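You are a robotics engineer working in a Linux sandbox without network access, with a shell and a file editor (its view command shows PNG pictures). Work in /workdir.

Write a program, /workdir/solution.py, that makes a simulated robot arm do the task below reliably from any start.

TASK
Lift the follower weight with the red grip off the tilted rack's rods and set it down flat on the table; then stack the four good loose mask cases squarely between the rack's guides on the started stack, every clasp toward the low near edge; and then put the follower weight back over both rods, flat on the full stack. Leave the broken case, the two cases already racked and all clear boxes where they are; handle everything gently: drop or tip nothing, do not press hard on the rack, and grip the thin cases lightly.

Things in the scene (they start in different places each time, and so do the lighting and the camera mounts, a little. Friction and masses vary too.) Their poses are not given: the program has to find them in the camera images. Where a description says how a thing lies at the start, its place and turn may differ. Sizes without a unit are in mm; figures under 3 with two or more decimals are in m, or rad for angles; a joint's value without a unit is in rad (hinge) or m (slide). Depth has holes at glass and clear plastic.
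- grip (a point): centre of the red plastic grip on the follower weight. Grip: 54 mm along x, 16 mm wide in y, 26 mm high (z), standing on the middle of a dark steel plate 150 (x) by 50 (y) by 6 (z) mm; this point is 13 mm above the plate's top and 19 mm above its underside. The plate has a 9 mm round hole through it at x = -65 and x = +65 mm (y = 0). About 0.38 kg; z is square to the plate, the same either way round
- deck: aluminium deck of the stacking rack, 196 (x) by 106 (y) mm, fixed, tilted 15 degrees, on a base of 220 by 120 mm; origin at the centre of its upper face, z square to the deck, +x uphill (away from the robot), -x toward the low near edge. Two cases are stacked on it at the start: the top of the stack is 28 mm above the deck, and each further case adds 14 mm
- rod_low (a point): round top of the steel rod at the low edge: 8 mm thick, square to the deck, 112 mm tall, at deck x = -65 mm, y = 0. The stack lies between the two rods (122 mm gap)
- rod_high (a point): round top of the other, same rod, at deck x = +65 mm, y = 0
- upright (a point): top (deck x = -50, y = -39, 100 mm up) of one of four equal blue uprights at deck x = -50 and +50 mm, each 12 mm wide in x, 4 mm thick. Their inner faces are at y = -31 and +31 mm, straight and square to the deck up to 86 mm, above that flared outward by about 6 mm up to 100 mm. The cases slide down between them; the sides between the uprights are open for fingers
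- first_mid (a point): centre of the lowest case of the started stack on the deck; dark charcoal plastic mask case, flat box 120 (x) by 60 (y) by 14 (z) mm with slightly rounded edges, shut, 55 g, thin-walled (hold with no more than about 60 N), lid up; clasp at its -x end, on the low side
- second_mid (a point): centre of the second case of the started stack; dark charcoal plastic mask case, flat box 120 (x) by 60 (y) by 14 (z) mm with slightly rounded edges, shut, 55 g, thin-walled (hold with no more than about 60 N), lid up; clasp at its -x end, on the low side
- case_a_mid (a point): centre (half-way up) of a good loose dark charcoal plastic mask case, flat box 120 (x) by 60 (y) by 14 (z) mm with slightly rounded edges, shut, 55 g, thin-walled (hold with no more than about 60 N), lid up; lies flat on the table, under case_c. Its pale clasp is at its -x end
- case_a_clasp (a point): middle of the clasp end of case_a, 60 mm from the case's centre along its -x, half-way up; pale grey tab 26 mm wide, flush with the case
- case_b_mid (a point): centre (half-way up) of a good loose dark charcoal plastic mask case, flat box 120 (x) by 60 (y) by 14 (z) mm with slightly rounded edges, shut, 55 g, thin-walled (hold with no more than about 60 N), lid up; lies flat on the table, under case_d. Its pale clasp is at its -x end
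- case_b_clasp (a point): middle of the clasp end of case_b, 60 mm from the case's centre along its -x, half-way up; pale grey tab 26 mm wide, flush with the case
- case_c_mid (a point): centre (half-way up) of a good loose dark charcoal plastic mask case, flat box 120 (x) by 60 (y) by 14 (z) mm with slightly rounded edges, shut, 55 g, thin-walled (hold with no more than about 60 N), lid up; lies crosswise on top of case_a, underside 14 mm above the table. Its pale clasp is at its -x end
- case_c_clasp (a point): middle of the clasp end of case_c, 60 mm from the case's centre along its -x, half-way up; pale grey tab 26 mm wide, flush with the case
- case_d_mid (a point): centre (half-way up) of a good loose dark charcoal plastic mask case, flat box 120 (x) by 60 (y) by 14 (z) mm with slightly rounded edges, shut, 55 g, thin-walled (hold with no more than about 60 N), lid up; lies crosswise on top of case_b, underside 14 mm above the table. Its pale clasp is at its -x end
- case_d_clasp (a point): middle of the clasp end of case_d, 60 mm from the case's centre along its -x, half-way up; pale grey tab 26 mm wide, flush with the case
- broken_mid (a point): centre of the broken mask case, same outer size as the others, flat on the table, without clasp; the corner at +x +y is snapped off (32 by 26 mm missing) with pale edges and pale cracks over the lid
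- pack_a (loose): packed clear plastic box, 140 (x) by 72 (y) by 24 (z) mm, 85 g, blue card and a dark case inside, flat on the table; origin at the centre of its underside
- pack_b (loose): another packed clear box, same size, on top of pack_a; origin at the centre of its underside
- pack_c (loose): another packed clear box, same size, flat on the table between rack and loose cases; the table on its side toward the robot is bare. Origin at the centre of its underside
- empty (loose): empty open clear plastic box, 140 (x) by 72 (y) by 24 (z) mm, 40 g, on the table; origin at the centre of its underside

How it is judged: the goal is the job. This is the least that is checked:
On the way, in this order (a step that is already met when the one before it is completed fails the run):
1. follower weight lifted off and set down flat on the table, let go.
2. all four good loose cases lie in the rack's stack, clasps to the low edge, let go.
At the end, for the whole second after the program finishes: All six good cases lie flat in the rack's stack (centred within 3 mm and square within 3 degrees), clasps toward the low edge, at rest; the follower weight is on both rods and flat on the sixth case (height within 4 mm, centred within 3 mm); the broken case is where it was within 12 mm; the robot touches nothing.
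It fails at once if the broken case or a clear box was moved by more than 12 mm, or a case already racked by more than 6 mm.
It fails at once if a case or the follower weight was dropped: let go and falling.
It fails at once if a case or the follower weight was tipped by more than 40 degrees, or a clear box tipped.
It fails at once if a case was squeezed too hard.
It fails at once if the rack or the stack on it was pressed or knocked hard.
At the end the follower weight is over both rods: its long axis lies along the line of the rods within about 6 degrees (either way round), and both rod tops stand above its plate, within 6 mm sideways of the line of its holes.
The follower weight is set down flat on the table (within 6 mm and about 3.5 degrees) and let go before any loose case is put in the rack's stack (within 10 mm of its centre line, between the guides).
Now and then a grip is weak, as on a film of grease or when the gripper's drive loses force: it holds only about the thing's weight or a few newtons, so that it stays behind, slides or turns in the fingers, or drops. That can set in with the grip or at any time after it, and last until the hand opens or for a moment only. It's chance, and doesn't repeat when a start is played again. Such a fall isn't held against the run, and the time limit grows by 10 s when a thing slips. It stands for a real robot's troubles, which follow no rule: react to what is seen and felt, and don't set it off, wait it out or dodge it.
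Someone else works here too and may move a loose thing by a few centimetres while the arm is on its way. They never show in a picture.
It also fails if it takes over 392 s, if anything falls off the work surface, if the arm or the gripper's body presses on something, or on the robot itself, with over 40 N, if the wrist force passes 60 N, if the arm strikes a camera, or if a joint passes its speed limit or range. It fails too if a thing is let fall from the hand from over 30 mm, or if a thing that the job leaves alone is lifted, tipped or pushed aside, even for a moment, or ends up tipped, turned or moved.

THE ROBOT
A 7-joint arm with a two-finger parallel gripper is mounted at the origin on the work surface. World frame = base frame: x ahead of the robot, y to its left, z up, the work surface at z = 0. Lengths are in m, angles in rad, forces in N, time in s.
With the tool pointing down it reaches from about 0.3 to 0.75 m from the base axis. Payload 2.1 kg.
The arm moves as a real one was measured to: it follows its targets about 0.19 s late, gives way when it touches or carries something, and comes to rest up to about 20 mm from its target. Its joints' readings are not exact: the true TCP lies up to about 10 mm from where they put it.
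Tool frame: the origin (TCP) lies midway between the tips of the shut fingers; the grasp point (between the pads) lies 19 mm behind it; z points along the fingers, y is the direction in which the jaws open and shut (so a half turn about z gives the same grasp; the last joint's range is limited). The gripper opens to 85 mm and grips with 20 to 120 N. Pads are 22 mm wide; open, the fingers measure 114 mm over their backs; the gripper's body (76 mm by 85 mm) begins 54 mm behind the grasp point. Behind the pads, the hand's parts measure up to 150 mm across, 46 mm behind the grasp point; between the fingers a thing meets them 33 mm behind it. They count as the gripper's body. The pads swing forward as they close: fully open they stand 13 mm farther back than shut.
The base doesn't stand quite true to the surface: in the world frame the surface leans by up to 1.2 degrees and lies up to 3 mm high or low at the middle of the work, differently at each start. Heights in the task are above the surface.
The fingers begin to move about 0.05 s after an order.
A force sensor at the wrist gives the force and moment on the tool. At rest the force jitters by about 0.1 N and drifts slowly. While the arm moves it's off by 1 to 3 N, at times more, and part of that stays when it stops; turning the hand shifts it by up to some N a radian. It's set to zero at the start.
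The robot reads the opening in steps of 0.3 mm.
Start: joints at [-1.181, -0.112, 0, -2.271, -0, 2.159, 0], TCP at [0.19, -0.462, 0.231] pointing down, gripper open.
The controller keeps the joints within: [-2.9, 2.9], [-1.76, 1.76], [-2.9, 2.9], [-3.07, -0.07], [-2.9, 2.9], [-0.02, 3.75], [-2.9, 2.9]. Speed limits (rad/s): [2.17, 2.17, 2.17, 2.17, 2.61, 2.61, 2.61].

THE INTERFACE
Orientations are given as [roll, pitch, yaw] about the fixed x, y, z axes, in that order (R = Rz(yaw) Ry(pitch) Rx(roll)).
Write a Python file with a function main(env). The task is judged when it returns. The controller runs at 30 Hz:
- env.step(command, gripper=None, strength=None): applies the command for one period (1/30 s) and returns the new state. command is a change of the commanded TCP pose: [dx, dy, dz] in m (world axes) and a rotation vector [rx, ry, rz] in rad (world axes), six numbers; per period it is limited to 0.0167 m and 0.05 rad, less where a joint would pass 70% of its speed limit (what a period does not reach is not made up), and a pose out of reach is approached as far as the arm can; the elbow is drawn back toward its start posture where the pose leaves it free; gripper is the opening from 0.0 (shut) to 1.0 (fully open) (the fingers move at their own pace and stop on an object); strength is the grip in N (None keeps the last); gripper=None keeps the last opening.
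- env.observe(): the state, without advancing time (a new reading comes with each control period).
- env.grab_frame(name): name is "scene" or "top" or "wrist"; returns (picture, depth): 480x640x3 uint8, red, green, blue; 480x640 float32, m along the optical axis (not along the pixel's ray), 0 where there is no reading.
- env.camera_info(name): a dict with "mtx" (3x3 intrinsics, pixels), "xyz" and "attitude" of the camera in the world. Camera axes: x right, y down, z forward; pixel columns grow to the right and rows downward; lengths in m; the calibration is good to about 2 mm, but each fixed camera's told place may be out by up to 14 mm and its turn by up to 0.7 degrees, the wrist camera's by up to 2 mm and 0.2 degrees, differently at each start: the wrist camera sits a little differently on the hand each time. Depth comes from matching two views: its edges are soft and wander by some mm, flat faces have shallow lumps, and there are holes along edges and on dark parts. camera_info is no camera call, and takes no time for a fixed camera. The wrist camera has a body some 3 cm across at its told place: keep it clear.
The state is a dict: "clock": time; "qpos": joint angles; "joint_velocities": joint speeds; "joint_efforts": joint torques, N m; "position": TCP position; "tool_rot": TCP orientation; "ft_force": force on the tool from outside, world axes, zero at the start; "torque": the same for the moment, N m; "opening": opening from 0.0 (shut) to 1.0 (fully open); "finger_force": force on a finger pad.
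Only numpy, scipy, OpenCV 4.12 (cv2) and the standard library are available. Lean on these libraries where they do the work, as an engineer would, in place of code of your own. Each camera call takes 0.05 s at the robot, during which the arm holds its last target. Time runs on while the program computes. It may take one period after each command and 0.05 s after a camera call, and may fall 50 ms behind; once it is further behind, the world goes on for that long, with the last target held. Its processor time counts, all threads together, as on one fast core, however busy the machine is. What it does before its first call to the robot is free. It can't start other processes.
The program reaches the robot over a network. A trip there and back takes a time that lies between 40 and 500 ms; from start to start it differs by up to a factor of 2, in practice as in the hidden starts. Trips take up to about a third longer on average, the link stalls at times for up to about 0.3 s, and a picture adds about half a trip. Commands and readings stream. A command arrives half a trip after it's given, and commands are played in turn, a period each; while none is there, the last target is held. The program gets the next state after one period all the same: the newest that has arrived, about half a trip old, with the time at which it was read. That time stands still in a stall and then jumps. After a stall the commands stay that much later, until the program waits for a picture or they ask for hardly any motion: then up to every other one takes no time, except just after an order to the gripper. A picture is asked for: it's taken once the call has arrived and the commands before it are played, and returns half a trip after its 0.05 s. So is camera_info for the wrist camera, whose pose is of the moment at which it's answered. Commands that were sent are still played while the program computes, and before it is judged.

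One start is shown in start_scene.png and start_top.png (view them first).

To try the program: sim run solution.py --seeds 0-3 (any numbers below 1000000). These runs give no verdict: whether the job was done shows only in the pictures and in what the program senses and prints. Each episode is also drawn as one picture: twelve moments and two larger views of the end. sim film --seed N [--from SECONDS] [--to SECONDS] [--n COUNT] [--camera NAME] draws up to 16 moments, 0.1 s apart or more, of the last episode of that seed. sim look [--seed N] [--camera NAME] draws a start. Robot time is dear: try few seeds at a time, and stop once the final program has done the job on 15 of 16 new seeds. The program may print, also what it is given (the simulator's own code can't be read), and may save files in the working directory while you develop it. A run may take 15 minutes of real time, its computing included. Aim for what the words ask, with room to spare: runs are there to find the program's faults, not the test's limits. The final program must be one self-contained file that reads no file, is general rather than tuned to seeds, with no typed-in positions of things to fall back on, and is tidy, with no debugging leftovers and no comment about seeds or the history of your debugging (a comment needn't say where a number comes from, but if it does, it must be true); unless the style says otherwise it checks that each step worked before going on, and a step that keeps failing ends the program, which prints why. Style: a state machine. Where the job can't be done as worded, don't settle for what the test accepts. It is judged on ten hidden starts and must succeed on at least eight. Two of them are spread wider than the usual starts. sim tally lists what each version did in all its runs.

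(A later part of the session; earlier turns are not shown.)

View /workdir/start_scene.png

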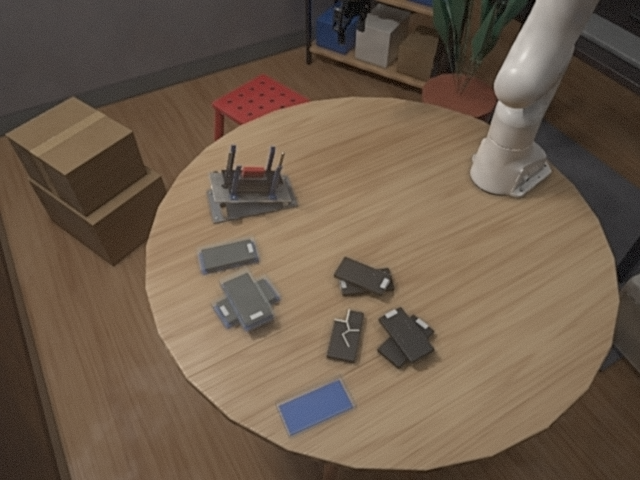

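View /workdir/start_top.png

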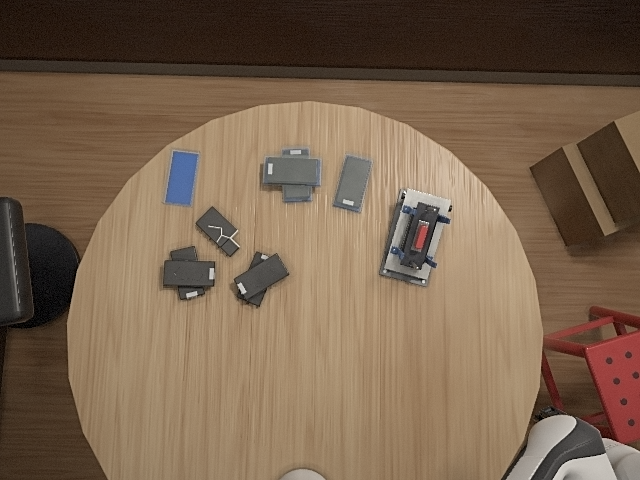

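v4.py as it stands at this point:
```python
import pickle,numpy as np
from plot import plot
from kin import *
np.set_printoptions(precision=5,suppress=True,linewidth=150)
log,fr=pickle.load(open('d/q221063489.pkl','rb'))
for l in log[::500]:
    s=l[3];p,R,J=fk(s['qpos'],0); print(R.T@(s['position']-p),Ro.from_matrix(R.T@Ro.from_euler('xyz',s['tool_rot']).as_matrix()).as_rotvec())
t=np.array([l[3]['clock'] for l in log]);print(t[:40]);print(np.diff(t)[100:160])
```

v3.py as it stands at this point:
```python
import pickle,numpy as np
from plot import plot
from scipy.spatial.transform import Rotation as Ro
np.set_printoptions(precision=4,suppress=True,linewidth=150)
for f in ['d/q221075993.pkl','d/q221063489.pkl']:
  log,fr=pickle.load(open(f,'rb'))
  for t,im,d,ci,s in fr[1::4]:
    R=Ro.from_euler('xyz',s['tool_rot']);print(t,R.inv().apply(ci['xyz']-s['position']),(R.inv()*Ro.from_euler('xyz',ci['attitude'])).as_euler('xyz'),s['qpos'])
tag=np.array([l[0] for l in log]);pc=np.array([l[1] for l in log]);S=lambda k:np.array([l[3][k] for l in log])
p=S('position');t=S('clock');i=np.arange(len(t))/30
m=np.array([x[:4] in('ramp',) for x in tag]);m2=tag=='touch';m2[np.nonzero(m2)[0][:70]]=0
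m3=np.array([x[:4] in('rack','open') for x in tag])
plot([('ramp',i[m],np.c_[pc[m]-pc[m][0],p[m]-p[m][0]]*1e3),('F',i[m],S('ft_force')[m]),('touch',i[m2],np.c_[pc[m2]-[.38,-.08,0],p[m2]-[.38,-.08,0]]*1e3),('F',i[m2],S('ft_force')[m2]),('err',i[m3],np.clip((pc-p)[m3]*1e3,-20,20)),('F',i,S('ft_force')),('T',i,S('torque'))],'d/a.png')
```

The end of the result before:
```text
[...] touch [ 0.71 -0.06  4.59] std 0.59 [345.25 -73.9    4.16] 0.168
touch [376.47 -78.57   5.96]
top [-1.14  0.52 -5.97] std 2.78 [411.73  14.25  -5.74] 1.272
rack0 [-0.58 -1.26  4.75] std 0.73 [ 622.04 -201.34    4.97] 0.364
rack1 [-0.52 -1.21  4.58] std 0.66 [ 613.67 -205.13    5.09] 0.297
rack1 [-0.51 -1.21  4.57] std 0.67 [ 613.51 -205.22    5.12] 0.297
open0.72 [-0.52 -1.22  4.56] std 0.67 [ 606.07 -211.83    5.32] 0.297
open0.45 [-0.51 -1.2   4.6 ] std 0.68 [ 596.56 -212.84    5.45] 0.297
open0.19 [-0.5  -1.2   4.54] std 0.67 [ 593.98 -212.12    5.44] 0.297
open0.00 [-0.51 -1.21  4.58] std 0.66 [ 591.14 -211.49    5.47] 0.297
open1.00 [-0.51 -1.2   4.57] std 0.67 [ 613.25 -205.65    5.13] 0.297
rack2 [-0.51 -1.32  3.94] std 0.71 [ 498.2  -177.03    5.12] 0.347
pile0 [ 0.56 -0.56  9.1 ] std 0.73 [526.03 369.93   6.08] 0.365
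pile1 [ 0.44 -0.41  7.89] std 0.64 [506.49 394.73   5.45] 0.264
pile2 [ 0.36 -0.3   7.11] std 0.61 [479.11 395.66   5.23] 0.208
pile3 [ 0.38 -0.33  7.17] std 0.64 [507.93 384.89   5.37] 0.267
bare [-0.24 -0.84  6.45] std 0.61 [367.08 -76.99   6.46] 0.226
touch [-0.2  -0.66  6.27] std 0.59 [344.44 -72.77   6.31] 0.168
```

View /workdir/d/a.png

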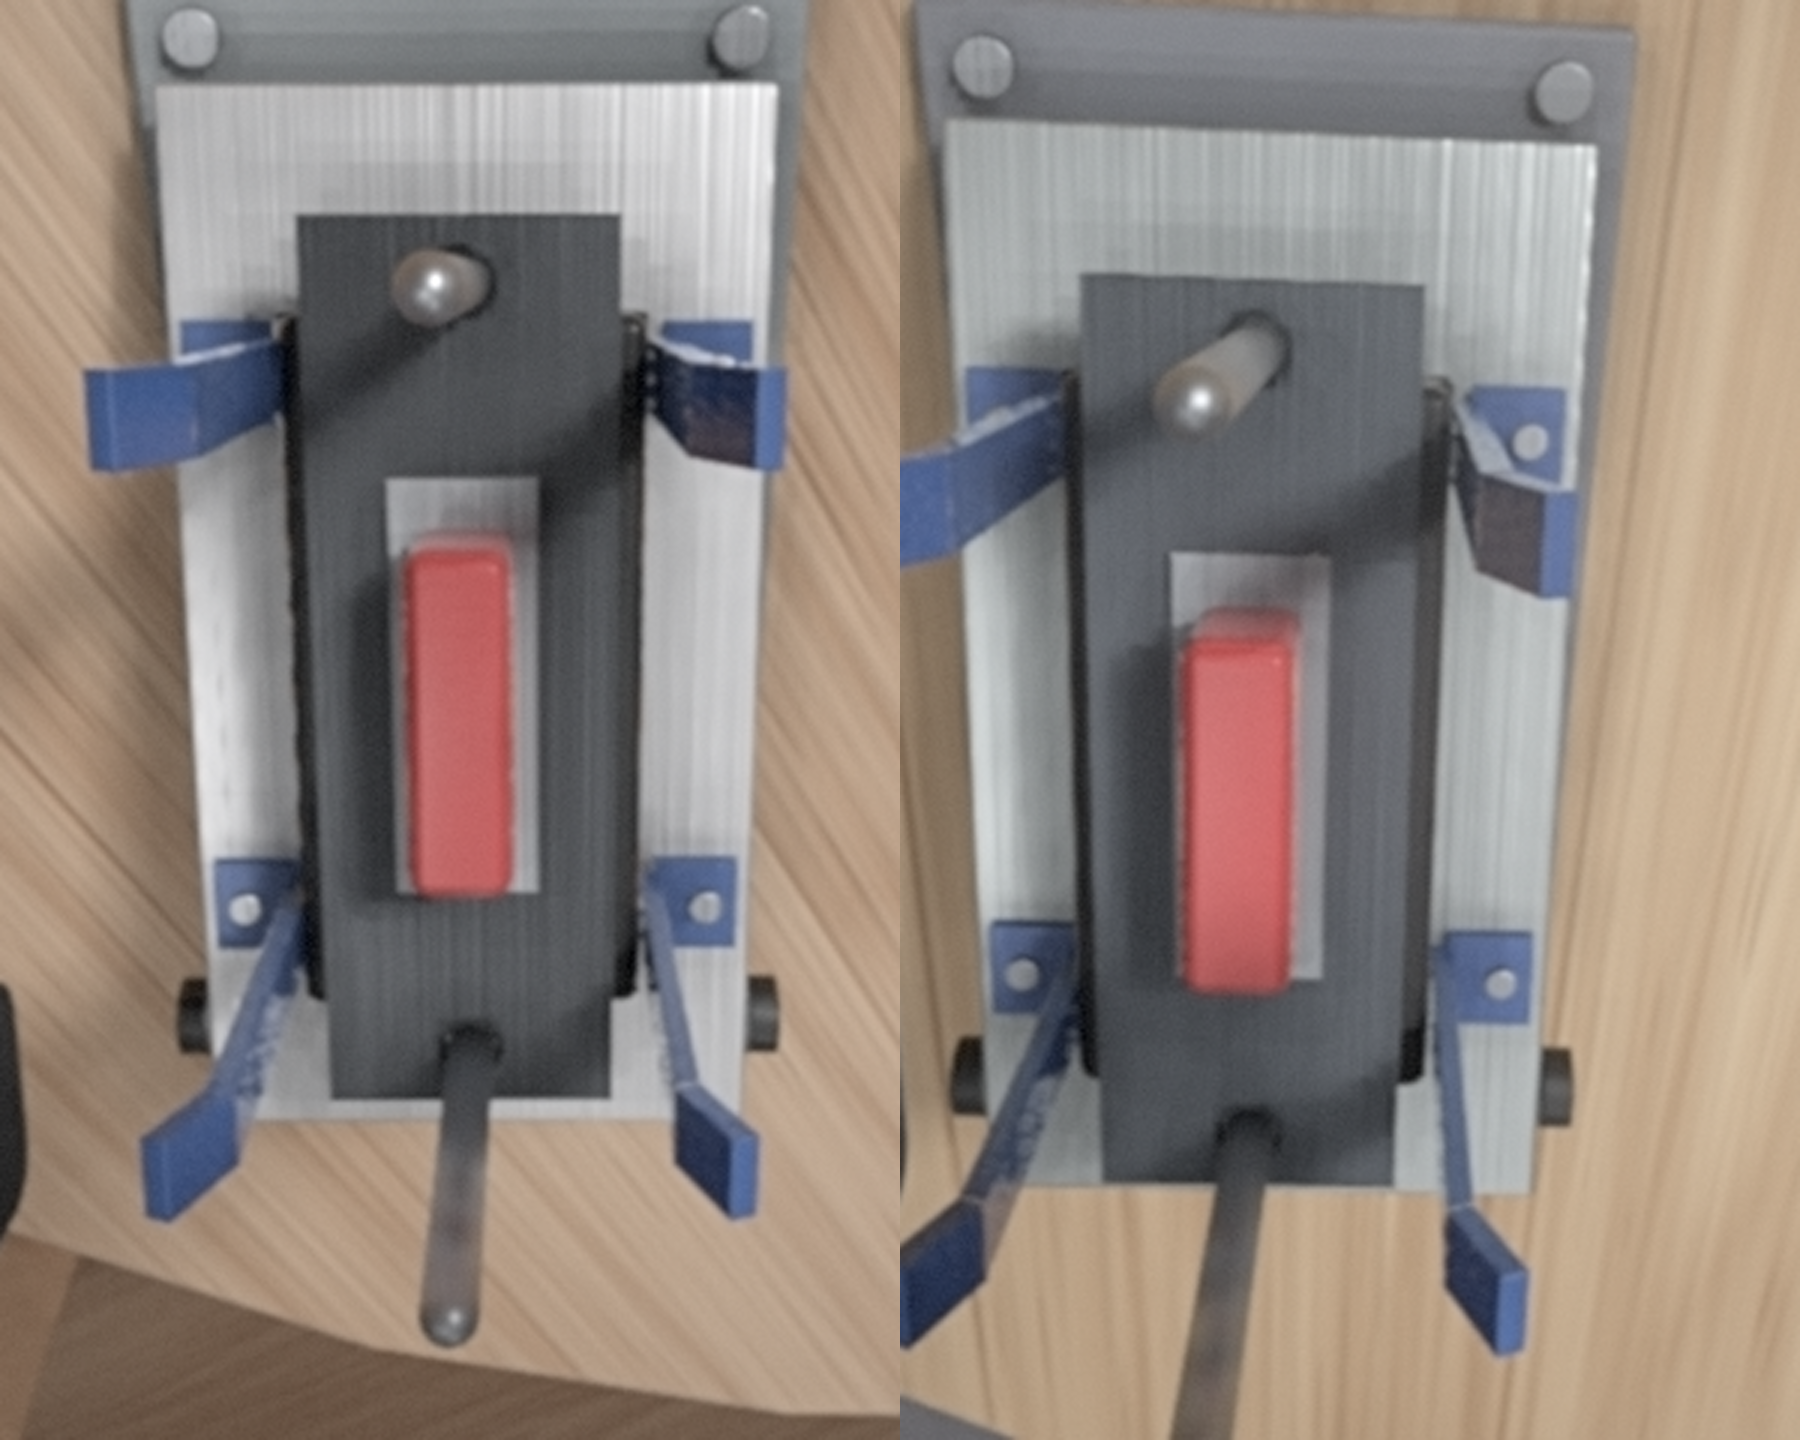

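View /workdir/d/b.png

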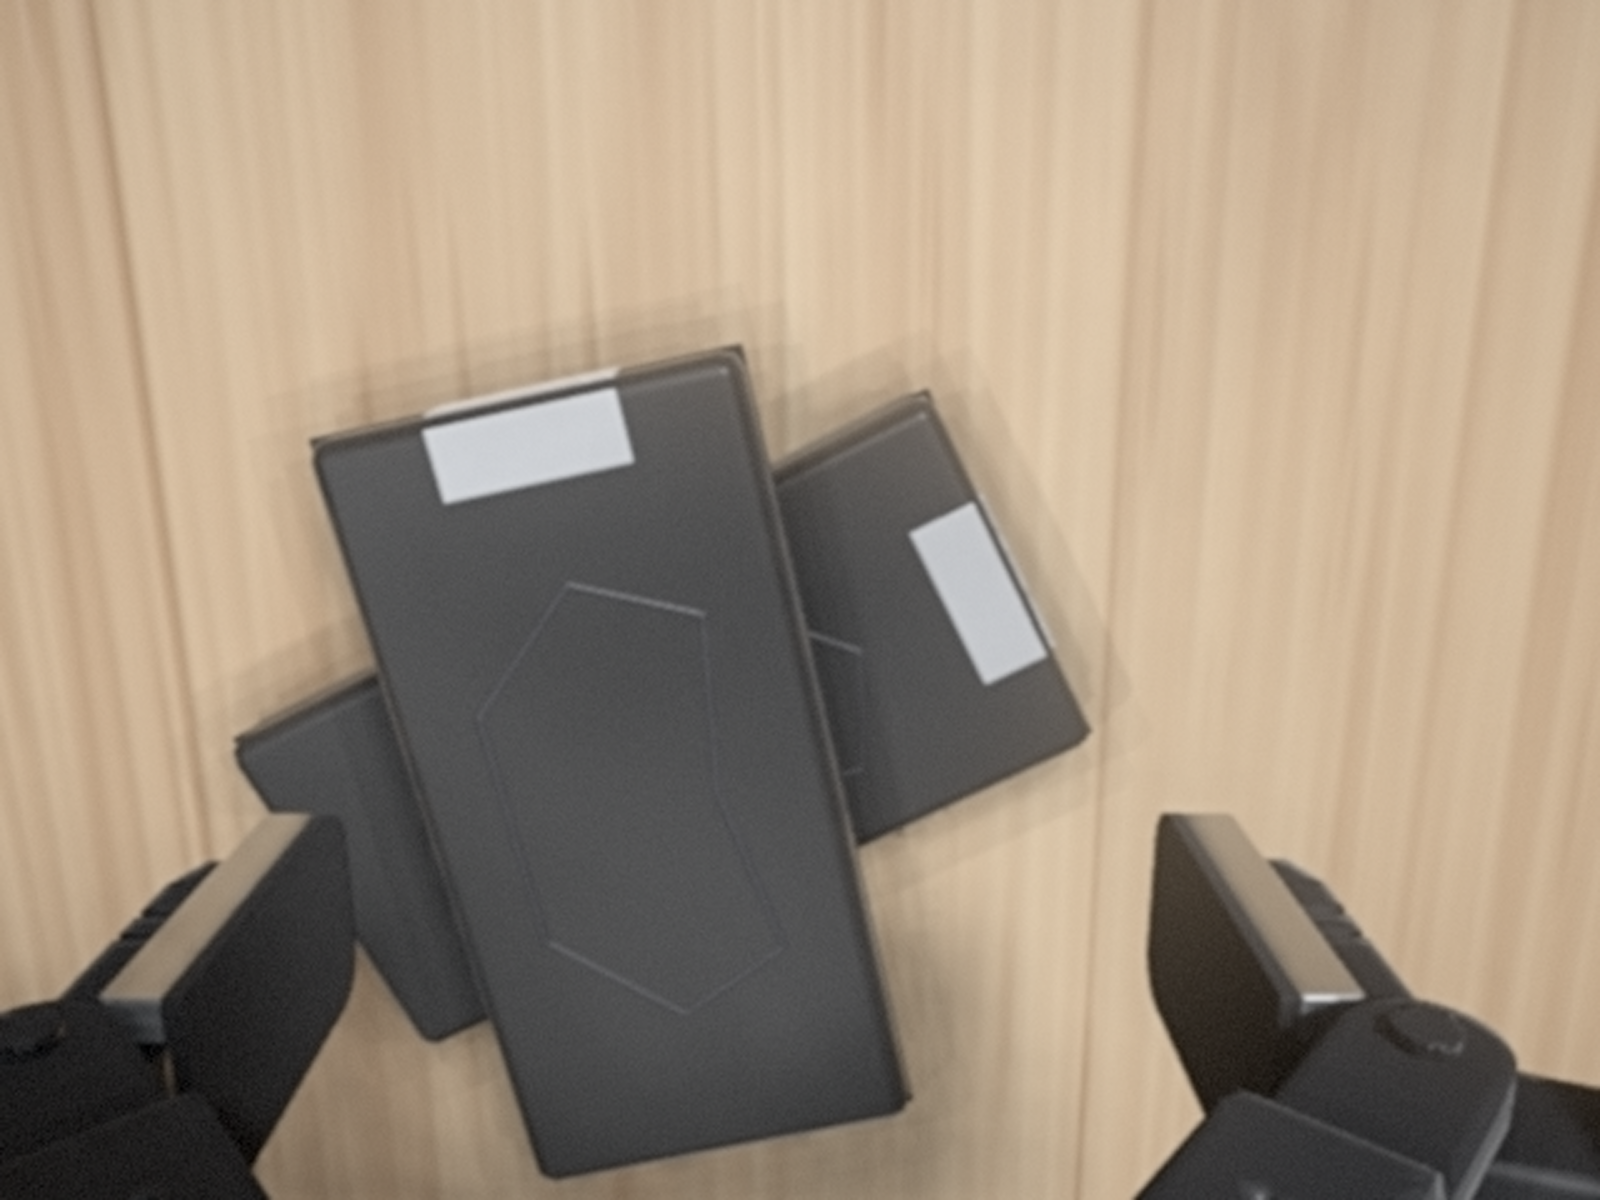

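```bash
cd /workdir; cat > p1.py <<'E'
"""Restack a tilted rack: follower weight off, four mask cases in, weight back on.

The top camera says roughly where things are. The wrist camera measures them, and
whatever is in the hand, by fitting their known edges and faces to its picture.
The job itself is the state machine in class Job. Poses are 4x4 matrices; units
are m, rad, N and s.
"""
from collections import Counter, deque, namedtuple
from functools import cached_property

import cv2
import numpy as np
from scipy.spatial.transform import Rotation

MM = 0.001
DEG = np.pi / 180
UP = np.array([0.0, 0.0, 1.0])

# The rack, in its deck frame.
RACK_TILT = 15 * DEG
ROD_TOP = 112 * MM
CASE_HEIGHT = 14 * MM
STARTED_STACK, FULL_STACK = 2, 6


# ---------------------------------------------------------------- geometry

def pose(xyz=(0, 0, 0), rotvec=(0, 0, 0)):
    result = np.eye(4)
    result[:3, :3] = cv2.Rodrigues(np.array(rotvec, float))[0]
    result[:3, 3] = xyz
    return result


def pose_from_rpy(xyz, rpy):
    return pose(xyz, Rotation.from_euler("xyz", rpy).as_rotvec())


def pose_from_axes(origin, x_hint, z_axis):
    y_axis = np.cross(z_axis, x_hint)
    y_axis /= np.linalg.norm(y_axis)
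    result = pose(origin)
    result[:3, :3] = np.column_stack([np.cross(y_axis, z_axis), y_axis, z_axis])
    return result


def apply(frame, points):
    return points @ frame[:3, :3].T + frame[:3, 3]


def inv(frame):
    return np.linalg.inv(frame)


def twist(start, end):
    """Shift and rotation vector, in world axes, that take start to end."""
    turn = Rotation.from_matrix(end[:3, :3] @ start[:3, :3].T).as_rotvec()
    return np.r_[end[:3, 3] - start[:3, 3], turn]


def moved(frame, by):
    """The frame after a twist (or only a shift) in world axes."""
    result = pose(frame[:3, 3] + by[:3], by[3:] if len(by) == 6 else (0, 0, 0))
    result[:3, :3] = result[:3, :3] @ frame[:3, :3]
    return result


def gap(a, b):
    """Distance and angle between two poses."""
    difference = twist(a, b)
    return np.linalg.norm(difference[:3]), np.linalg.norm(difference[3:])


def near(a, b, distance, angle):
    apart, turned = gap(a, b)
    return apart < distance and turned < angle


def yaw_of(frame):
    return np.arctan2(frame[1, 0], frame[0, 0])


def tilt_of(frame):
    return np.arccos(min(1.0, abs(frame[2, 2])))


def wrap(angle):
    return (angle + np.pi) % (2 * np.pi) - np.pi


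def principal_axes(points):
    """Centre and axes (rows, longest first) of a point set."""
    return points.mean(0), np.linalg.eigh(np.cov(points.T))[1].T[::-1]


def fit_plane(points, origin, normal, gates):
    """Refit a plane to the points within ever narrower gates; its normal points up."""
    inliers = points[:0]
    for gate in gates:
        inliers = points[np.abs((points - origin) @ normal) < gate]
        if len(inliers) < 10:
            break
        origin, axes = principal_axes(inliers)
        normal = axes[2] * np.copysign(1, axes[2, 2])
    return origin, normal, inliers


def grid(xs, ys, z):
    """Points of a grid given in mm."""
    return np.array([(x, y, z) for x in xs for y in ys], float) * MM


HALF_TURN = pose(rotvec=(0, 0, np.pi))
POINT_DOWN = pose(rotvec=(np.pi, 0, 0))


# ---------------------------------------------------------------- pictures

def square(size):
    return np.ones((max(1, round(size)),) * 2, np.uint8)


def opened(image, size):
    return cv2.morphologyEx(image.astype(np.uint8), cv2.MORPH_OPEN, square(size // 2 * 2 + 1))


def blobs(mask, least):
    """Masks of the connected regions with at least so many pixels, largest first."""
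    _, labels, stats, _ = cv2.connectedComponentsWithStats(mask.astype(np.uint8))
    areas = stats[1:, cv2.CC_STAT_AREA]
    return [labels == i + 1 for i in np.argsort(-areas) if areas[i] >= least]


class View:
    """A colour and depth picture with the pose it was taken from."""

    def __init__(self, rgb, depth, intrinsics, camera):
        self.rgb = rgb.astype(np.float32)
        self.grey = cv2.GaussianBlur(cv2.cvtColor(rgb, cv2.COLOR_RGB2GRAY), (3, 3), 0)
        self.depth = cv2.medianBlur(depth, 5)
        self.valid = self.depth > 0
        self.focal, self.centre = intrinsics[0, 0], intrinsics[:2, 2]
        self.camera = camera

    @cached_property
    def points(self):
        rows, columns = np.indices(self.depth.shape)
        return self.lift(np.stack([columns, rows], -1), self.depth)

    @cached_property
    def nearest(self):
        """Least depth around each pixel, to tell what is hidden."""
        return cv2.erode(np.where(self.valid, self.depth, np.float32(9)), square(7))

    def lift(self, pixels, depth):
        xy = (pixels - self.centre) / self.focal * depth[..., None]
        return apply(self.camera, np.concatenate([xy, depth[..., None]], -1))

    def project(self, points):
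        local = apply(inv(self.camera), points)
        depth = np.maximum(local[..., 2], MM)
        return local[..., :2] / depth[..., None] * self.focal + self.centre, depth

    def at(self, image, pixels):
        """Values of an image at the nearest pixels, 0 outside it."""
        u, v = np.round(pixels).astype(int).reshape(-1, 2).T
        inside = (u >= 0) & (u < image.shape[1]) & (v >= 0) & (v < image.shape[0])
        values = np.zeros(len(u), image.dtype)
        values[inside] = image[v[inside], u[inside]]
        return values.reshape(pixels.shape[:-1])

    def rise(self, frame, samples):
        """Height of the seen surface over sample points of a frame; NaN where none is read."""
        pixels, _ = self.project(apply(frame, samples))
        depth = self.at(self.depth, pixels)
        seen = apply(inv(frame), self.lift(pixels, depth))
        return np.where(depth > 0, seen[:, 2] - samples[:, 2], np.nan)

    def brightness(self, frame, samples):
        return float(np.median(self.at(self.grey, self.project(apply(frame, samples))[0])))


# ---------------------------------------------------------------- model fitting

# Colour mixes that are higher on the inner side of an edge.
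PALE, DARK, BLUE, RED = (.33, .33, .33), (-1, 0, 0), (-1, 0, 1), (1, -.5, -.5)


def edge(start, end, outward, colour, pitch=2.0):
    """Samples along an edge given in mm: rows of point, tangent, outward direction, colour."""
    start, end = np.array(start, float), np.array(end, float)
    length = np.linalg.norm(end - start)
    points = np.linspace(start, end, max(3, int(length / pitch))) * MM
    rest = np.r_[(end - start) / length, outward, colour]
    return np.hstack([points, np.tile(rest, (len(points), 1))])


def box_outline(eye, half_x, half_y, bottom, top, radius, colour, pitch=2.0):
    """Silhouette of a flat box with rounded edges (mm) as seen from a point above it."""
    edges = []
    for axis, half, span in ((0, half_x, half_y), (1, half_y, half_x)):
        along = np.eye(3)[1 - axis] * (span - radius - 1)
        for sign in (-1, 1):
            outward = np.eye(3)[axis] * sign
            beyond = eye @ outward / MM - half
            slant = np.arctan2(-beyond, eye[2] / MM - top)
            height = bottom + radius if beyond > 0 else top - radius
            middle = (outward * (half - radius + radius * np.cos(slant))
                      + UP * (height + radius * np.sin(slant)))
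            edges.append(edge(middle - along, middle + along, outward, colour, pitch))
    return edges


def case_edges(eye):
    clasp = [edge((-49, -11, 7), (-49, 11, 7), (1, 0, 0), PALE, 1)]
    clasp += [edge((-57, 13 * s, 7), (-51, 13 * s, 7), (0, s, 0), PALE, 1) for s in (-1, 1)]
    return np.vstack(box_outline(eye, 60, 30, -7, 7, 2, DARK) + clasp)


def weight_edges(eye):
    return np.vstack(box_outline(eye, 75, 25, 0, 6, 0, DARK)
                     + box_outline(eye, 27, 8, 6, 32, 2, RED, 4))


def rack_edges(eye):
    edges = [edge((-98, -50, 0), (-98, 50, 0), (-1, 0, 0), PALE, 4),
             edge((98, -50, 0), (98, 50, 0), (1, 0, 0), BLUE, 4)]
    for s in (-1, 1):
        edges.append(edge((-95, 53 * s, 0), (70, 53 * s, 0), (0, s, 0), (-.3, 0, 1), 6))
        for x in (-50, 50):
            edges += [
                edge((x - 5, 41 * s, 99), (x + 5, 41 * s, 99), (0, s, 0), BLUE, 1),
                edge((x + 6, 32 * s, 88), (x + 6, 36.5 * s, 99), (1, 0, 0), BLUE, 1.5),
                edge((x + 6, 37.5 * s, 100.3), (x + 6, 40 * s, 99.3), (1, 0, 0), BLUE, 0.7),
                edge((x - 6, 37.5 * s, 92), (x - 6, 40.3 * s, 98), (-1, 0, 0), BLUE, 1.5)]
    return np.vstack(edges)


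# Frames: a case at its centre, the weight at the middle of its underside, the rack on its deck.
Model = namedtuple("Model", "edges face")
CASE = Model(case_edges, grid(range(-54, 55, 6), range(-24, 25, 6), 7))
WEIGHT = Model(weight_edges, np.vstack([
    grid(range(-70, 71, 5), (-20, -16, 16, 20), 6),
    grid((-54, -48, -42, -36, 42, 48, 54), (-10, -5, 0, 5, 10), 6),
    grid(range(-21, 22, 6), (-3, 3), 32)]))
RACK = Model(rack_edges, np.vstack([
    grid(range(-34, 35, 6), (-48, -43, 43, 48), 0),
    grid((-93, -87, -81), range(-48, 49, 6), 0),
    grid((81, 87, 93), (-48, -42, 42, 48), 0)]))


def match_edges(view, frame, edges, reach):
    """Find each edge sample in the picture, up to reach metres aside.

    Returns which samples were found, the directions (model axes) in which they
    were sought, and how far along those they lie.
    """
    points = apply(frame, edges[:, :3])
    sight = points - view.camera[:3, 3]
    normals = np.cross(sight, edges[:, 3:6] @ frame[:3, :3].T)
    normals /= np.linalg.norm(normals, axis=1, keepdims=True)
    normals *= np.sign(np.sum(normals * (edges[:, 6:9] @ frame[:3, :3].T), 1, keepdims=True))
    pitch = 0.25 * MM
    offsets = np.arange(-reach - 2 * pitch, reach + 2.5 * pitch, pitch)
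    pixels, depth = view.project(points[:, None] + offsets[:, None] * normals[:, None])
    colours = cv2.remap(view.rgb, pixels.astype(np.float32), None, cv2.INTER_LINEAR,
                        borderMode=cv2.BORDER_REPLICATE)
    profile = cv2.GaussianBlur(np.einsum("nkc,nc->nk", colours, edges[:, 9:]), (5, 1), 0)
    drop = profile[:, :-2] - profile[:, 2:]
    rows, best = np.arange(len(edges)), drop[:, 1:-1].argmax(1) + 1
    before, peak, after = (drop[rows, best + k] for k in (-1, 0, 1))
    fraction = 0.5 * (before - after) / np.minimum(before - 2 * peak + after, -1e-6)
    clear = view.at(view.nearest, pixels[rows, best + 1]) > depth[rows, best + 1] - 12 * MM
    found = clear & (peak > 5) & (peak >= np.maximum(before, after))
    return found, normals @ frame[:3, :3], offsets[best + 1] + fraction * pitch


def fit_model(view, model, guess, reaches=(4, 2, 1.2, 1.2), trust=(20 * MM, 20 * DEG)):
    """Refine a pose from colour edges and depth; None if the model isn't there.

    reaches are the search widths (mm) of successive passes, trust the spread of the guess.
    """
    frame, total = guess, np.zeros(6)
    prior = np.repeat(trust, 3) ** -2.0
    for reach in np.array(reaches) * MM:
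        edges = model.edges(apply(inv(frame), view.camera[:3, 3]))
        found, normals, misses = match_edges(view, frame, edges, reach)
        rise = view.rise(frame, model.face)
        on_face = np.abs(rise) < 2 * reach
        if found.sum() < 20 or on_face.sum() < 15:
            return None
        points = np.vstack([edges[found, :3], model.face[on_face]])
        normals = np.vstack([normals[found], np.tile(UP, (on_face.sum(), 1))])
        misses = np.r_[misses[found], rise[on_face]]
        noise = np.r_[np.full(found.sum(), 0.4 * MM), np.full(on_face.sum(), 0.8 * MM)]
        rows = np.hstack([normals, np.cross(points, normals)])
        change = np.zeros(6)
        for width in (4, 2, 1, 1):
            scale = np.maximum(noise, reach / 4) * width
            weights = noise ** -2 / (1 + ((misses - rows @ change) / scale) ** 2) ** 2
            change = np.linalg.solve(rows.T @ (weights[:, None] * rows) + np.diag(prior),
                                     rows.T @ (weights * misses) - prior * total)
        frame, total = frame @ pose(change[:3], change[3:]), total + change
    agree = np.abs(misses - rows @ change)[:found.sum()] < 0.6 * MM
    return frame if agree.mean() > 0.55 else None


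# ---------------------------------------------------------------- finding things

CLASP = grid((-56, -54, -52), range(-10, 11, 2), 7)
BESIDE_CLASP = grid((-56, -54, -52), (-23, -19, 19, 23), 7)


def has_clasp(view, case):
    return view.brightness(case, CLASP) > 1.3 * view.brightness(case, BESIDE_CLASP)


def clasp_blobs(view, raised, distance):
    """Point sets of the pale clasp-sized patches on raised things at about this distance."""
    per_mm = view.focal * MM / distance
    grey = view.grey * raised
    lid = opened(grey, 17 * per_mm).astype(np.float32)
    pale = opened((grey > 1.3 * lid + 12) & (lid > 0), max(3, 5 * per_mm))
    for blob in blobs(pale, 70 * per_mm ** 2):
        pixels = np.argwhere(blob)[:, ::-1]
        points = view.lift(pixels, np.full(len(pixels), np.median(view.depth[blob])))
        centre, axes = principal_axes(points)
        length, width = np.ptp((points - centre) @ axes[:2].T, axis=0) / MM
        if 16 < length < 34 and width < 17:
            yield view.points[blob]


def find_cases(view, floor, distance):
    """Poses of the whole cases that show their clasp and lie above the height floor."""
    raised = view.valid & (view.points[..., 2] > floor)
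    cloud = view.points[::3, ::3][raised[::3, ::3]]
    cases = []
    for patch in clasp_blobs(view, raised, distance):
        middle, normal, patch = fit_plane(patch, np.median(patch, 0), UP, np.array([8, 2, 1]) * MM)
        if len(patch) < 10:
            continue
        around = cloud[np.linalg.norm(cloud - middle, axis=1) < 32 * MM]
        _, normal, lid = fit_plane(around, middle, normal, np.array([3, 2, 1.5]) * MM)
        if len(lid) < 30:
            continue
        axis = np.cross(principal_axes(patch)[1][0], normal)
        for sign in (1, -1):
            guess = pose_from_axes(middle, sign * axis, normal) @ pose((54 * MM, 0, -7 * MM))
            if np.mean(np.abs(view.rise(guess, CASE.face)) < 4 * MM) < 0.4:
                continue
            case = fit_model(view, CASE, guess, (7, 4, 2, 1.2, 1.2))
            if case is None or not has_clasp(view, case):
                continue
            if np.mean(view.rise(case, CASE.face) < -4 * MM) < 0.03:
                cases.append(case)
                break
    return cases


def is_covered(view, case):
    rise = view.rise(case, CASE.face)
    return np.mean((rise > 5 * MM) & (rise < 40 * MM)) > 0.08


def red_points(view, around, radius):
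    """Points of the largest red thing within radius of a place."""
    red, green, blue = np.moveaxis(view.rgb, -1, 0)
    mask = opened((red > 1.55 * green) & (red > 1.4 * blue) & (red > 60) & (green < 1.25 * blue + 8)
                  & view.valid, 3) > 0
    points = view.points[mask]
    mask[mask] = (np.linalg.norm(points[:, :2] - around[:2], axis=1) < radius) & (points[:, 2] > -0.02)
    found = blobs(mask, 40)
    return view.points[found[0]] if found else None


def find_weight(view, around, heading):
    """Pose of the weight near a place, with its x axis toward heading rather than away."""
    red = red_points(view, around, 0.2)
    if red is None:
        return None
    high = red[red[:, 2] > np.percentile(red[:, 2], 30)]
    middle, normal, top = fit_plane(red, high.mean(0), UP, np.array([6, 3, 2, 1.5, 1]) * MM)
    if len(top) < 40:
        return None
    axis = principal_axes(top)[1][0]
    guess = pose_from_axes(middle, axis * np.copysign(1, axis @ heading), normal)
    return fit_model(view, WEIGHT, guess @ pose((0, 0, -32 * MM)), (6, 4, 2, 1.2, 1.2))
E
cat > dbg.py <<'E'
import pickle,glob,time
np.set_printoptions(precision=2,suppress=True,linewidth=170)
def show(T): return 'p %s rpy %s'%(T[:3,3]*1e3,np.degrees(Rotation.from_matrix(T[:3,:3]).as_euler('xyz')))
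def draw(view,items,sc=2):
    im=cv2.resize(view.rgb[...,::-1].astype(np.uint8),None,fx=sc,fy=sc,interpolation=cv2.INTER_CUBIC)
    for M,T in items:
        if T is None: continue
        e=M.edges(apply(inv(T),view.camera[:3,3]));f,n,m=match_edges(view,T,e,.0012)
        for p,k,mm in zip(view.project(apply(T,e[:,:3]))[0],f,m): cv2.circle(im,tuple(np.round((p+.5)*sc-.5).astype(int).tolist()),1,((0,255,0) if abs(mm)<.0005 else (0,255,255)) if k else (0,0,255),-1)
    return im
def resid(view,M,T):
    e=M.edges(apply(inv(T),view.camera[:3,3]));f,n,m=match_edges(view,T,e,.0015)
    g=np.r_[0,np.cumsum(np.abs(np.diff(e[:,3:],axis=0)).sum(1)>1e-6)]
    return np.array([np.median(m[f&(g==k)])*1e3 if (f&(g==k)).sum()>1 else np.nan for k in range(g.max()+1)]+[np.nanmedian(view.rise(T,M.face))*1e3])
E
cat > t1.py <<'E'
exec(open('p1.py').read());exec(open('dbg.py').read())
O=[];RR=[];RW=[];RC=[]
for f in ['d/q221063489.pkl','d/q221075993.pkl']:
  log,fr=pickle.load(open(f,'rb'))
  for t,im,d,ci,s in fr[1:]:
    v=View(im,d,ci['mtx'],pose_from_rpy(ci['xyz'],ci['attitude']));t0=time.time()
    if t[:4] in('rack','open'):
        W=find_weight(v,s['position'],np.array([1,0,0]))
        if W is None: print(t,None);continue
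        R=fit_model(v,RACK,W@pose((0,0,-.028)))
        print(t,'W',show(inv(R)@W),'R112',show(R@pose((0,0,.112))),round(time.time()-t0,2));it=[(WEIGHT,W),(RACK,R)]
        if t!='rack2':RR.append(resid(v,RACK,R));RW.append(resid(v,WEIGHT,W))
    elif t[:4]=='pile':
        C=find_cases(v,.015,ci['xyz'][2]-.03);it=[(CASE,c) for c in C]
        for c in C: print(t,show(c),is_covered(v,c),round(time.time()-t0,2),resid(v,CASE,c))
    if t in('rack1','pile1','pile2'):O.append(draw(v,it))
print(np.nanmean(RR,0),np.nanstd(RR,0),np.nanmean(RW,0),sep='\n')
cv2.imwrite('d/a.png',np.vstack([np.hstack([o[:,200:1100] for o in O[k:k+2]]) for k in (1,5)]))
E
python3 t1.py
```

View /workdir/d/a.png

```text
rack0 W p [-0.22  0.   27.97] rpy [-0.19  0.14 -0.15] R112 p [ 522.83 -275.78  159.77] rpy [ -0.45 -15.63 -30.72] 0.21
rack1 W p [-0.35 -0.05 28.03] rpy [-0.24  0.04  0.  ] R112 p [ 523.39 -273.73  159.24] rpy [ -0.27 -15.52 -30.67] 0.12
rack1 W p [-0.35 -0.06 28.03] rpy [-0.22  0.07  0.  ] R112 p [ 523.34 -273.7   159.27] rpy [ -0.28 -15.54 -30.68] 0.12
open0.72 W p [-0.31 -0.04 28.01] rpy [-0.21  0.01  0.04] R112 p [ 523.36 -273.69  159.29] rpy [ -0.29 -15.51 -30.68] 0.12
open0.45 W p [-0.8  -0.19 27.92] rpy [-0.17  0.15 -0.19] R112 p [ 523.66 -273.71  159.47] rpy [ -0.32 -15.65 -30.51] 0.11
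open0.19 None
open0.00 None
open1.00 W p [-0.39 -0.03 28.07] rpy [-0.22  0.1  -0.  ] R112 p [ 523.37 -273.71  159.24] rpy [ -0.27 -15.56 -30.69] 0.11
rack2 W p [-0.3   2.26 28.09] rpy [ 0.08 -0.05 -0.91] R112 p [ 521.1  -275.43  158.47] rpy [ -0.53 -15.7  -30.87] 0.12
pile0 p [493.52 100.06  28.48] rpy [ -0.9    0.76 120.03] False 0.12 [-0.15 -0.44 -0.21 -0.4   0.96 -0.19  1.01  0.03]
pile1 p [491.01 103.46  28.28] rpy [ -0.7    0.62 119.65] False 0.12 [ 0.16 -1.3  -0.11 -1.45  0.19  0.9  -0.28  0.01]
pile2 p [489.66 105.17  28.13] rpy [ -0.75   0.55 119.24] False 0.15 [ 0.09 -1.42 -0.01  0.21  0.09  1.48 -1.18  0.01]
pile3 p [488.63 103.87  28.16] rpy [ -1.02   0.5  119.94] False 0.14 [-0.29 -1.41 -0.48 -0.64 -0.09 -0.14  0.74  0.03]
rack0 W p [-0.28 -0.1  27.96] rpy [-0.36  0.08 -0.13] R112 p [ 563.31 -231.    160.24] rpy [ -1.31 -14.37   1.5 ] 0.17
rack1 W p [-0.58 -0.37 27.87] rpy [-0.41  0.29  0.1 ] R112 p [ 563.66 -229.03  160.23] rpy [ -1.11 -14.57   1.46] 0.11
rack1 W p [-0.6  -0.35 27.89] rpy [-0.43  0.3   0.11] R112 p [ 563.67 -229.04  160.2 ] rpy [ -1.11 -14.58   1.46] 0.13
open0.72 W p [-0.75  0.15 27.78] rpy [-0.05  0.38  0.07] R112 p [ 563.64 -228.97  160.3 ] rpy [ -1.5  -14.68   1.48] 0.14
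open0.45 W p [-0.73 -0.44 27.87] rpy [-0.35  0.19 -0.07] R112 p [ 563.81 -228.95  160.3 ] rpy [ -1.26 -14.61   1.56] 0.12
open0.19 W p [-0.85 -3.32 27.85] rpy [-0.15  0.11 -0.02] R112 p [ 564.03 -228.82  160.39] rpy [ -1.14 -14.54   1.6 ] 0.12
open0.00 W p [-0.82 -3.29 27.88] rpy [ 0.16  0.05 -0.03] R112 p [ 563.99 -228.83  160.39] rpy [ -1.16 -14.56   1.61] 0.12
open1.00 W p [-0.57 -0.36 27.91] rpy [-0.47  0.25  0.12] R112 p [ 563.69 -229.02  160.2 ] rpy [ -1.12 -14.55   1.45] 0.1
rack2 W p [-0.78  1.92 28.01] rpy [-0.12  0.1   0.39] R112 p [ 563.85 -230.03  159.81] rpy [ -1.23 -14.47   1.5 ] 0.11
pile0 p [524.38 358.75  27.05] rpy [-0.72 -0.29 11.5 ] False 0.12 [ 0.03 -1.3  -0.74 -0.09  0.07  0.1   0.32 -0.  ]
pile0 p [521.14 361.69  13.16] rpy [  0.54  -0.76 -63.38] True 0.13 [ 0.38  0.41 -0.12  0.49  0.23  0.71 -0.21 13.32]
pile1 p [521.27 361.35  26.71] rpy [-0.55 -0.26 11.97] False 0.12 [-0.07 -1.38 -0.69 -1.34  0.05  0.11  0.14  0.04]
pile1 p [517.38 363.83  11.43] rpy [  0.4    1.33 -63.25] True 0.13 [ 0.1   0.01 -1.03 -0.53  0.11  0.08  0.19 14.49]
pile2 p [515.68 365.01  12.44] rpy [ -0.96  -0.12 -62.81] True 0.11 [ 0.16 -0.94 -0.8  -0.4   0.2  -0.05  0.48 13.48]
pile3 p [520.42 362.66  26.5 ] rpy [-0.57 -0.28 11.84] False 0.14 [-0.15 -1.32 -1.03 -0.03  0.07 -0.74  0.76  0.02]
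[-0.41 -0.62 -0.26 -0.01 -0.24 -0.19 -0.43 -0.01 -0.39 -0.2   0.01 -0.79  0.04   nan -0.21 -0.49 -0.09 -0.32 -0.23  0.15  0.16]
[0.26 0.37 0.22 0.11 0.18 0.19 0.19 0.05 0.17 0.15 0.17 0.25 0.18  nan 0.17 0.15 0.11 0.07 0.18 0.2  0.04]
[-0.08 -0.37  0.01 -0.2  -0.27 -0.75 -0.35   nan  0.06]
/workdir/t1.py:17: RuntimeWarning: Mean of empty slice
  print(np.nanmean(RR,0),np.nanstd(RR,0),np.nanmean(RW,0),sep='\n')
numpy/lib/_nanfunctions_impl.py:2015: RuntimeWarning: Degrees of freedom <= 0 for slice.
  var = nanvar(a, axis=axis, dtype=dtype, out=out, ddof=ddof,
```

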